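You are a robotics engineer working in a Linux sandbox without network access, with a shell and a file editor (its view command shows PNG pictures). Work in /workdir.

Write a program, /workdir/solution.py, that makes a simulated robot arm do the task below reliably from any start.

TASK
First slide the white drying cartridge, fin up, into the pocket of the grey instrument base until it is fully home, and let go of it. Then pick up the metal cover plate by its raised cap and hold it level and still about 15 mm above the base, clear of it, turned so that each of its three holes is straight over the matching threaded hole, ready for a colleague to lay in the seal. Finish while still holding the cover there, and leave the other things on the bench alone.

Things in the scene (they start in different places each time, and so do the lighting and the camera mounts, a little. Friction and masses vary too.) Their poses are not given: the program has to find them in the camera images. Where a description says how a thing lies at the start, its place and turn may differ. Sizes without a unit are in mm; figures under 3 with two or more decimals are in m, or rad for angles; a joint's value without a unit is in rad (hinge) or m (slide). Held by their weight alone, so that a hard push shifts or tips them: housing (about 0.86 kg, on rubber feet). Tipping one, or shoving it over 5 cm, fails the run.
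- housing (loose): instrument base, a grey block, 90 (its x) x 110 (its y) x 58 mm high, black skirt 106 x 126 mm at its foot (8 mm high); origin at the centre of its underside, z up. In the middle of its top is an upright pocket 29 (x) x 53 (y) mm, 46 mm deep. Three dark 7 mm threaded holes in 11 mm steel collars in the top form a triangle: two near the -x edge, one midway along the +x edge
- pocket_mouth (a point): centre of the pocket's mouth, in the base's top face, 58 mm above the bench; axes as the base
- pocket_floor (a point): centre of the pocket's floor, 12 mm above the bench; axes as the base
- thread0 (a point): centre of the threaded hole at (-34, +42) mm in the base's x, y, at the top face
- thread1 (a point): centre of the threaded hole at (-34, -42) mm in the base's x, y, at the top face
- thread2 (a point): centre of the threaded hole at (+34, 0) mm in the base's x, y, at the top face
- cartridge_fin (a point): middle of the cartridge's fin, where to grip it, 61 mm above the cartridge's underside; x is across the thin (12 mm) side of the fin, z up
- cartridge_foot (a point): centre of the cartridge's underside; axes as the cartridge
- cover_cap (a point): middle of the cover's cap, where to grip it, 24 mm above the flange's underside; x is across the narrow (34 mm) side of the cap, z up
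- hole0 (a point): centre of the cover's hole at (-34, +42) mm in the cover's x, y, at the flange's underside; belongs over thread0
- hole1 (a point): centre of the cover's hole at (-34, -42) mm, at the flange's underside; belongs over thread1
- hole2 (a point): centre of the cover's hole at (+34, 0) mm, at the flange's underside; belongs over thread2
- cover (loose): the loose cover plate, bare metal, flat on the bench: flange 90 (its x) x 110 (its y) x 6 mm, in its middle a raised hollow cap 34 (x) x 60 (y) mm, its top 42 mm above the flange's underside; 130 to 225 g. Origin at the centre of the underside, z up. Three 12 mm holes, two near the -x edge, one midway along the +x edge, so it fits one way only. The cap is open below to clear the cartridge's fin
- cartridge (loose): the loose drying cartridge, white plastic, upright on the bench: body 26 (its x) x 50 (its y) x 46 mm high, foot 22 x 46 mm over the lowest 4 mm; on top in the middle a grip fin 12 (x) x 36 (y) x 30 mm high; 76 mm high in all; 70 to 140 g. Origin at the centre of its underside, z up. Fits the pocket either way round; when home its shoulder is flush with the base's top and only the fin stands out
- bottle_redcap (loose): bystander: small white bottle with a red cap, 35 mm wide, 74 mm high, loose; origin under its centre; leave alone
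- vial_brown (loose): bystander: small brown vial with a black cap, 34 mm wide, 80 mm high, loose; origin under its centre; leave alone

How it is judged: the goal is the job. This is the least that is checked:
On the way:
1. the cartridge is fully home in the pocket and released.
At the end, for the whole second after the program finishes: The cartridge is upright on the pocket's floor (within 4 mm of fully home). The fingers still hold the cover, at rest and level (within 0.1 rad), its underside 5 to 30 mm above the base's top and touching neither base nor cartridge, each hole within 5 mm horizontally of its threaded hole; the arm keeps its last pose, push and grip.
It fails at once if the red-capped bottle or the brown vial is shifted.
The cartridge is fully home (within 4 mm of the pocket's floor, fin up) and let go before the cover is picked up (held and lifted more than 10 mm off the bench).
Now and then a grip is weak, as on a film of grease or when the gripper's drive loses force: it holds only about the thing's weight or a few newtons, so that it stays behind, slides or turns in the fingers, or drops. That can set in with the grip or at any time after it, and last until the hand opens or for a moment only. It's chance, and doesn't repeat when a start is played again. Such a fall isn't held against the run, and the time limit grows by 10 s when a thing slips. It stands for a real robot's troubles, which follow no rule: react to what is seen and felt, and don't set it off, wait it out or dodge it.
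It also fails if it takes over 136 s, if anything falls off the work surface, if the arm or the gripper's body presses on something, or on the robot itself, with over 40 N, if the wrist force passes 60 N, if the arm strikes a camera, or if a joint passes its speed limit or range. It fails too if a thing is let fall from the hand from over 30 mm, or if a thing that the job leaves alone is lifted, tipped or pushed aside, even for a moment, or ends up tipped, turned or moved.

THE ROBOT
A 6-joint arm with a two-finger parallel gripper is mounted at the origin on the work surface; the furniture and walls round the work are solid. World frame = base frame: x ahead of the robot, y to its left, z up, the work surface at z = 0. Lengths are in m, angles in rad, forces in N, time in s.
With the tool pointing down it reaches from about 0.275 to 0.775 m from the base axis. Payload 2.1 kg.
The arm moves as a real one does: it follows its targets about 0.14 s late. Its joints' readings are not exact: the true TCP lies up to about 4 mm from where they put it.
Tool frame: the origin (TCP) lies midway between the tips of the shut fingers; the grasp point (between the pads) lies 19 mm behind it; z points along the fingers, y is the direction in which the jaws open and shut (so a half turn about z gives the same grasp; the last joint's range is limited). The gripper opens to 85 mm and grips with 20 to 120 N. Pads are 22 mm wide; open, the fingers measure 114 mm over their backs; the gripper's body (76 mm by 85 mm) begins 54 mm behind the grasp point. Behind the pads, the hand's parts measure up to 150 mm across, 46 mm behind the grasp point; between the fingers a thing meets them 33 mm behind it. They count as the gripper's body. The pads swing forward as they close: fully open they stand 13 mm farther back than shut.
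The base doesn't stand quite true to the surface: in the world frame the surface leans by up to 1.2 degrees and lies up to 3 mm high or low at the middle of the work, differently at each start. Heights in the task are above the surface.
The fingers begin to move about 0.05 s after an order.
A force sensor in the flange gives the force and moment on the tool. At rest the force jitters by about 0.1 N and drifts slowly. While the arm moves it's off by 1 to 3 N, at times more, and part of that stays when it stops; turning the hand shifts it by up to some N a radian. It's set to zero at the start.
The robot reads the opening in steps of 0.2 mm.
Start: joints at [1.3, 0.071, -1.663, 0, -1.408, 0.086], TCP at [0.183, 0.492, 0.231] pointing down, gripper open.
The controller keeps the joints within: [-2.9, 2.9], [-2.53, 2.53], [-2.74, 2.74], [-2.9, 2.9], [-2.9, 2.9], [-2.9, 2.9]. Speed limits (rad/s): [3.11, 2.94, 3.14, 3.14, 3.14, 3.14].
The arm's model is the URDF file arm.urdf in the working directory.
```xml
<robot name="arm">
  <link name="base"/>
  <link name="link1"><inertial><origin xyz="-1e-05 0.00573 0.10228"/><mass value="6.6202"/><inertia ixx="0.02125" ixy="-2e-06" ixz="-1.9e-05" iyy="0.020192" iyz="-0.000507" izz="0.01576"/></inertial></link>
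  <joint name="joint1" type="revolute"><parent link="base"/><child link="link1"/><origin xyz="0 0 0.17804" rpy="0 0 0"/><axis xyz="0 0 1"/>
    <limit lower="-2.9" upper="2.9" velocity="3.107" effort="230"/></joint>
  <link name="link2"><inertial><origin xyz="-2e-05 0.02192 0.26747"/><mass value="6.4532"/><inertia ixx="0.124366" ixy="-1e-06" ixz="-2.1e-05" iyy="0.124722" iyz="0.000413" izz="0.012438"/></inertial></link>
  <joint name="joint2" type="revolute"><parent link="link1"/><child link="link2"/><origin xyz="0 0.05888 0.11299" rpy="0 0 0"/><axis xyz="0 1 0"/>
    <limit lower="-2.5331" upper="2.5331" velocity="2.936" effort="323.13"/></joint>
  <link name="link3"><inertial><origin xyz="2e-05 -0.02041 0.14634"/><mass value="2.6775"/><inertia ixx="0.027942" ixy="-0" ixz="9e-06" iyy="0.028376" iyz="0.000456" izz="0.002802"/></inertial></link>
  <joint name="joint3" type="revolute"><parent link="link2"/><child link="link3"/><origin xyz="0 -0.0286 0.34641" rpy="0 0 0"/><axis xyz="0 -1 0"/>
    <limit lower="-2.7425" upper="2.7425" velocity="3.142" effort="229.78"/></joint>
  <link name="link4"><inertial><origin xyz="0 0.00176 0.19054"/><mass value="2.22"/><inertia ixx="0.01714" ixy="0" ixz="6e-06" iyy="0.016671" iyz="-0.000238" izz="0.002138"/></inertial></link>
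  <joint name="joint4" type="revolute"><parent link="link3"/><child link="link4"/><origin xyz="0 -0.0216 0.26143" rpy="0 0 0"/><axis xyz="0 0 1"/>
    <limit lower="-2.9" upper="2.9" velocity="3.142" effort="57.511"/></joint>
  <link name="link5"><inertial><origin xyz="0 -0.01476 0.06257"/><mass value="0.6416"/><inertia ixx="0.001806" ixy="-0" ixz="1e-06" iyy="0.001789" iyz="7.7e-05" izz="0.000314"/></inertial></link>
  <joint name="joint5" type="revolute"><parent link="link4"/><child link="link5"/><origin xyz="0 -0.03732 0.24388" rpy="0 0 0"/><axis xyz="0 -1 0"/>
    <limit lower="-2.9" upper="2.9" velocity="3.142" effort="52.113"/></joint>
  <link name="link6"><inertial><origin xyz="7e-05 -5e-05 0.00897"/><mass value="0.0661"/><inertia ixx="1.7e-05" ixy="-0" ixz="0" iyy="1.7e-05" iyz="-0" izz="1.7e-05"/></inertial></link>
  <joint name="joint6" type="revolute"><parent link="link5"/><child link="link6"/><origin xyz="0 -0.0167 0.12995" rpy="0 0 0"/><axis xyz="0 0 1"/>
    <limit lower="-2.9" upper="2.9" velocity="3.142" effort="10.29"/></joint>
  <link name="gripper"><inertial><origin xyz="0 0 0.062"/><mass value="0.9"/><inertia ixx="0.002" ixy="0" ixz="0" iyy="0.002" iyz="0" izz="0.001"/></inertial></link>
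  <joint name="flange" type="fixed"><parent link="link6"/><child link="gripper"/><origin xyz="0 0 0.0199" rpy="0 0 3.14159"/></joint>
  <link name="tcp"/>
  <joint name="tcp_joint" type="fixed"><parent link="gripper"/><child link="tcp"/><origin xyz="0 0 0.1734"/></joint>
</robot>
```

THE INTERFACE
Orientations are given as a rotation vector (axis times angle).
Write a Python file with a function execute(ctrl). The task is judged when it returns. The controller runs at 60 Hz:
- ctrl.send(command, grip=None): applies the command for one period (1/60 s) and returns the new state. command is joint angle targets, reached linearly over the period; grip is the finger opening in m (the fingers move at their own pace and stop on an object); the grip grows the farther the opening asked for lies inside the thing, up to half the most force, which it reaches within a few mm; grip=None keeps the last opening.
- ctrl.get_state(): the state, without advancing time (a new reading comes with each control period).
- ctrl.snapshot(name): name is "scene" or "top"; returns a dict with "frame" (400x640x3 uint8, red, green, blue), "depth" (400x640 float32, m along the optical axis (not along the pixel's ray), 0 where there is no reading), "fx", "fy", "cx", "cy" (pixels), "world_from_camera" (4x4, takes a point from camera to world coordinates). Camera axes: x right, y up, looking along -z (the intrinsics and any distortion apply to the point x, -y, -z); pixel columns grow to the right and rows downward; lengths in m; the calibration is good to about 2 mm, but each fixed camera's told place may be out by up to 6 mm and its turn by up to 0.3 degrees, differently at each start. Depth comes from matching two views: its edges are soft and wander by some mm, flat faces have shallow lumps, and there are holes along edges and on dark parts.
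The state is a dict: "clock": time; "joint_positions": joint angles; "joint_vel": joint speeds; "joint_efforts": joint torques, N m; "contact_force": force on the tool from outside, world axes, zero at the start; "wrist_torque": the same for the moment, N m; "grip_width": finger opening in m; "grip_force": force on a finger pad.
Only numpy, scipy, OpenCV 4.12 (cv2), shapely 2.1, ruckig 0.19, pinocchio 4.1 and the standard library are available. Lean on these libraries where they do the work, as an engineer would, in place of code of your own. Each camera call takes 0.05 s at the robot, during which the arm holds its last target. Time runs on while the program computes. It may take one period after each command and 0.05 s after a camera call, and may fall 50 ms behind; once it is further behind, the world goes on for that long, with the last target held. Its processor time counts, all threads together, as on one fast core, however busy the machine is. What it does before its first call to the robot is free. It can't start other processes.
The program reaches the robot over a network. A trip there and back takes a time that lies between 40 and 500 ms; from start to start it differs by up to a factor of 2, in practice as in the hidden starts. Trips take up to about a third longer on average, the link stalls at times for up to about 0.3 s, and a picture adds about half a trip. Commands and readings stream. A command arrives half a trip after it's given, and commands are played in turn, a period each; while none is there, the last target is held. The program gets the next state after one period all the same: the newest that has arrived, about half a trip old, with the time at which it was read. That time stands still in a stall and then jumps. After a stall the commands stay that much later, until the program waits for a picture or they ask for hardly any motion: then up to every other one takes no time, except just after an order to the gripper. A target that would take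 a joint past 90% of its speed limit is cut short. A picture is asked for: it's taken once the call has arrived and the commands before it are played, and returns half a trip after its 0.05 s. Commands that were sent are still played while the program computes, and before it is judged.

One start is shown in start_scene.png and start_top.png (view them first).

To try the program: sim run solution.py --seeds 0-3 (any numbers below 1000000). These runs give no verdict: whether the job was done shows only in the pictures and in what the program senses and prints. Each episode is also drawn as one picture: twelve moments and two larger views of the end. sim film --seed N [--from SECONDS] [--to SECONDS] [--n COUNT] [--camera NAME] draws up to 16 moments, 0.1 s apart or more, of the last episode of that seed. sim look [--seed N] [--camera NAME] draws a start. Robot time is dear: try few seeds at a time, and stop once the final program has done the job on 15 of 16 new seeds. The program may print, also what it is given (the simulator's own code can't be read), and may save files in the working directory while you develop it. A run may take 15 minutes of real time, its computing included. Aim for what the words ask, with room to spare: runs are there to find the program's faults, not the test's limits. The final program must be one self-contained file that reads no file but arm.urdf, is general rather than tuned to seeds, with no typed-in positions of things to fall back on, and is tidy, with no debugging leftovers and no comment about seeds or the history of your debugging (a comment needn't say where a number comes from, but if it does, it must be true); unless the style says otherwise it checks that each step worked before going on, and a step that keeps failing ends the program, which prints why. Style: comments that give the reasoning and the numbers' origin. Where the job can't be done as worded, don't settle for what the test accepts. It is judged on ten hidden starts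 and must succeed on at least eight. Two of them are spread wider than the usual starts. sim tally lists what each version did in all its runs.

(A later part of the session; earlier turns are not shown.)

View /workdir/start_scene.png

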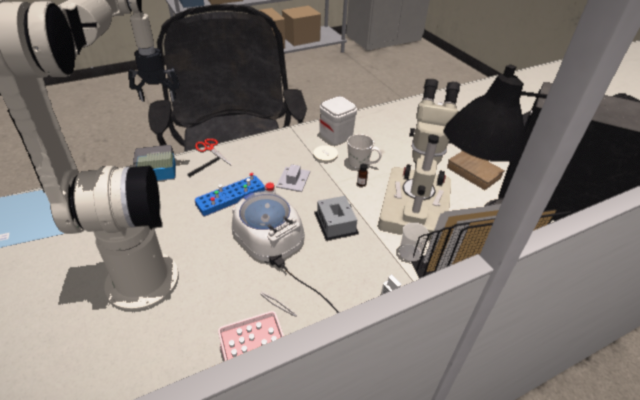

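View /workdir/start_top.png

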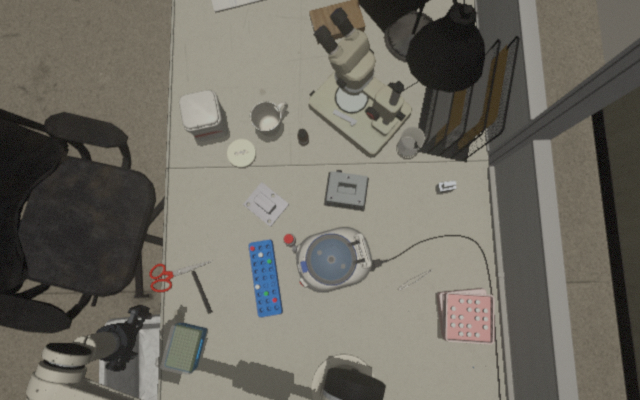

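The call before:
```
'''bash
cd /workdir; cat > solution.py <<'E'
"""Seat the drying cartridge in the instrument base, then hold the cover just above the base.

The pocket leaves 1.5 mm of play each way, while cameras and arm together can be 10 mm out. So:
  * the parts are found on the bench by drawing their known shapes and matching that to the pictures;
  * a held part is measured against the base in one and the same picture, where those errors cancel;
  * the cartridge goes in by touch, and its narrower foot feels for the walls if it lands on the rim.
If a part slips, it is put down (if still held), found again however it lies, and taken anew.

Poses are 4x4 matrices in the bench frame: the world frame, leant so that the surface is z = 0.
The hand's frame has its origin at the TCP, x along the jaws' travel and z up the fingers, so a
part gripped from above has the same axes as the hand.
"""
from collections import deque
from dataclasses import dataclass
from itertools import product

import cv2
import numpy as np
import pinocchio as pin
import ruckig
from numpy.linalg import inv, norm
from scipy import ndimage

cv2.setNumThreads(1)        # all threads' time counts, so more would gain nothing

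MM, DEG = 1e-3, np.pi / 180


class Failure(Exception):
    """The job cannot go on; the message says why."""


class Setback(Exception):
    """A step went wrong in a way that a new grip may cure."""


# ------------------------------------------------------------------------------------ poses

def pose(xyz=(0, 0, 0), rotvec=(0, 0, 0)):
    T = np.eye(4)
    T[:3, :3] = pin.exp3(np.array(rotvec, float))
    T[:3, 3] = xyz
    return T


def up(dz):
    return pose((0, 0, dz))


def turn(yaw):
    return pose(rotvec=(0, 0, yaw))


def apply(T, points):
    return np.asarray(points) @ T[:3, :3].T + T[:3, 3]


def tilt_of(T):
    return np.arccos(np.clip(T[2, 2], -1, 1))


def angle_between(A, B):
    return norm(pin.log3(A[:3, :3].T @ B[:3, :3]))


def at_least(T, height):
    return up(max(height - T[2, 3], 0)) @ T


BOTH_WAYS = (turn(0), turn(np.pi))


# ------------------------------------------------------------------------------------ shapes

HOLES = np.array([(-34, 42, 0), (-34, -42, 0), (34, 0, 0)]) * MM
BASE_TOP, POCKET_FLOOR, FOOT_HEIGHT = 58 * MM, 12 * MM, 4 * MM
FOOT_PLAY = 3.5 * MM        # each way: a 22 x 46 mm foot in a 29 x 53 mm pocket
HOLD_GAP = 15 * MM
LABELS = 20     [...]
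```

View /workdir/pics/z.png

```text
  0.0 s  found base at 544, 77 mm, -16 deg, cover at 532, -349 mm, -55 deg, cartridge at 486, 247 mm, 144 deg
    4.8 [0.05 0.5 ] [[None, None], [None, None], [None, None]]
  0.0 s  found base at 577, 45 mm, 3 deg, cover at 478, -254 mm, -17 deg, cartridge at 506, 242 mm, 158 deg
    4.8 [-0.74  0.79] [[None, None], [None, None], [None, None]]
  0.0 s  found base at 553, -25 mm, 18 deg, cover at 573, -286 mm, 12 deg, cartridge at 590, 350 mm, 3 deg
    6.0 [-0.28 -0.18] [[None, None], [None, None], [None, None]]
  0.0 s  found base at 529, -112 mm, -20 deg, cover at 514, -280 mm, 14 deg, cartridge at 513, 218 mm, 118 deg
    5.7 [-0.35  0.  ] [[None, None], [None, None], [None, None]]
  0.0 s  found base at 521, -49 mm, -19 deg, cover at 500, 263 mm, -24 deg, cartridge at 615, -254 mm, 22 deg
    5.8 [0.69 0.64] [[None, None], [None, None], [None, None]]
  0.0 s  found base at 580, 132 mm, -13 deg, cover at 454, -176 mm, -45 deg, cartridge at 589, 371 mm, 171 deg
    5.4 [-0.64  1.14] [[None, None], [None, None], [None, None]]
  0.0 s  found base at 590, 164 mm, -10 deg, cover at 476, -221 mm, -34 deg, cartridge at 535, 336 mm, 12 deg
    5.1 [0.28 0.08] [[None, None], [None, None], [None, None]]
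  0.0 s  found base at 531, -114 mm, -14 deg, cover at 503, -272 mm, 16 deg, cartridge at 416, 371 mm, 171 deg
    5.0 [-0.23 -0.18] [[None, None], [None, None], [None, None]]
  0.0 s  found base at 546, -115 mm, 15 deg, cover at 553, 199 mm, -6 deg, cartridge at 615, -309 mm, 144 deg
    4.6 [-0.23 -0.18] [[None, None], [None, None], [None, None]]
  0.0 s  found base at 578, -13 mm, -18 deg, cover at 570, 340 mm, -15 deg, cartridge at 509, -123 mm, 32 deg
    5.0 [-0.59 -0.74] [[None, None], [None, None], [None, None]]
  0.0 s  found base at 573, 17 mm, -5 deg, cover at 485, 283 mm, 21 deg, cartridge at 446, -394 mm, -3 deg
    6.3 [0.15 0.  ] [[None, None], [None, None], [None, None]]
  0.0 s  found base at 582, -34 mm, -6 deg, cover at 513, -215 mm, 38 deg, cartridge at 488, 209 mm, 28 deg
    7.3 [ 0.13 -0.08] [[None, None], [None, None], [None, None]]
  0.0 s  found base at 575, 47 mm, -17 deg, cover at 509, 336 mm, 22 deg, cartridge at 415, -337 mm, 4 deg
    5.9 [-0.   -1.15] [[None, None], [None, None], [None, None]]
  0.0 s  found base at 533, 148 mm, -18 deg, cover at 544, 331 mm, -0 deg, cartridge at 521, -133 mm, -10 deg
    5.7 [-0.28  0.18] [[None, None], [None, None], [None, None]]
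  0.0 s  found base at 589, 61 mm, 1 deg, cover at 489, 261 mm, 38 deg, cartridge at 403, -325 mm, 137 deg
    5.9 [-0.4  -0.65] [[None, None], [None, None], [None, None]]
  0.0 s  found base at 564, 36 mm, -17 deg, cover at 542, 327 mm, -44 deg, cartridge at 586, -269 mm, -2 deg
    6.2 [ 0.05 -0.3 ] [[None, None], [None, None], [None, None]]
```

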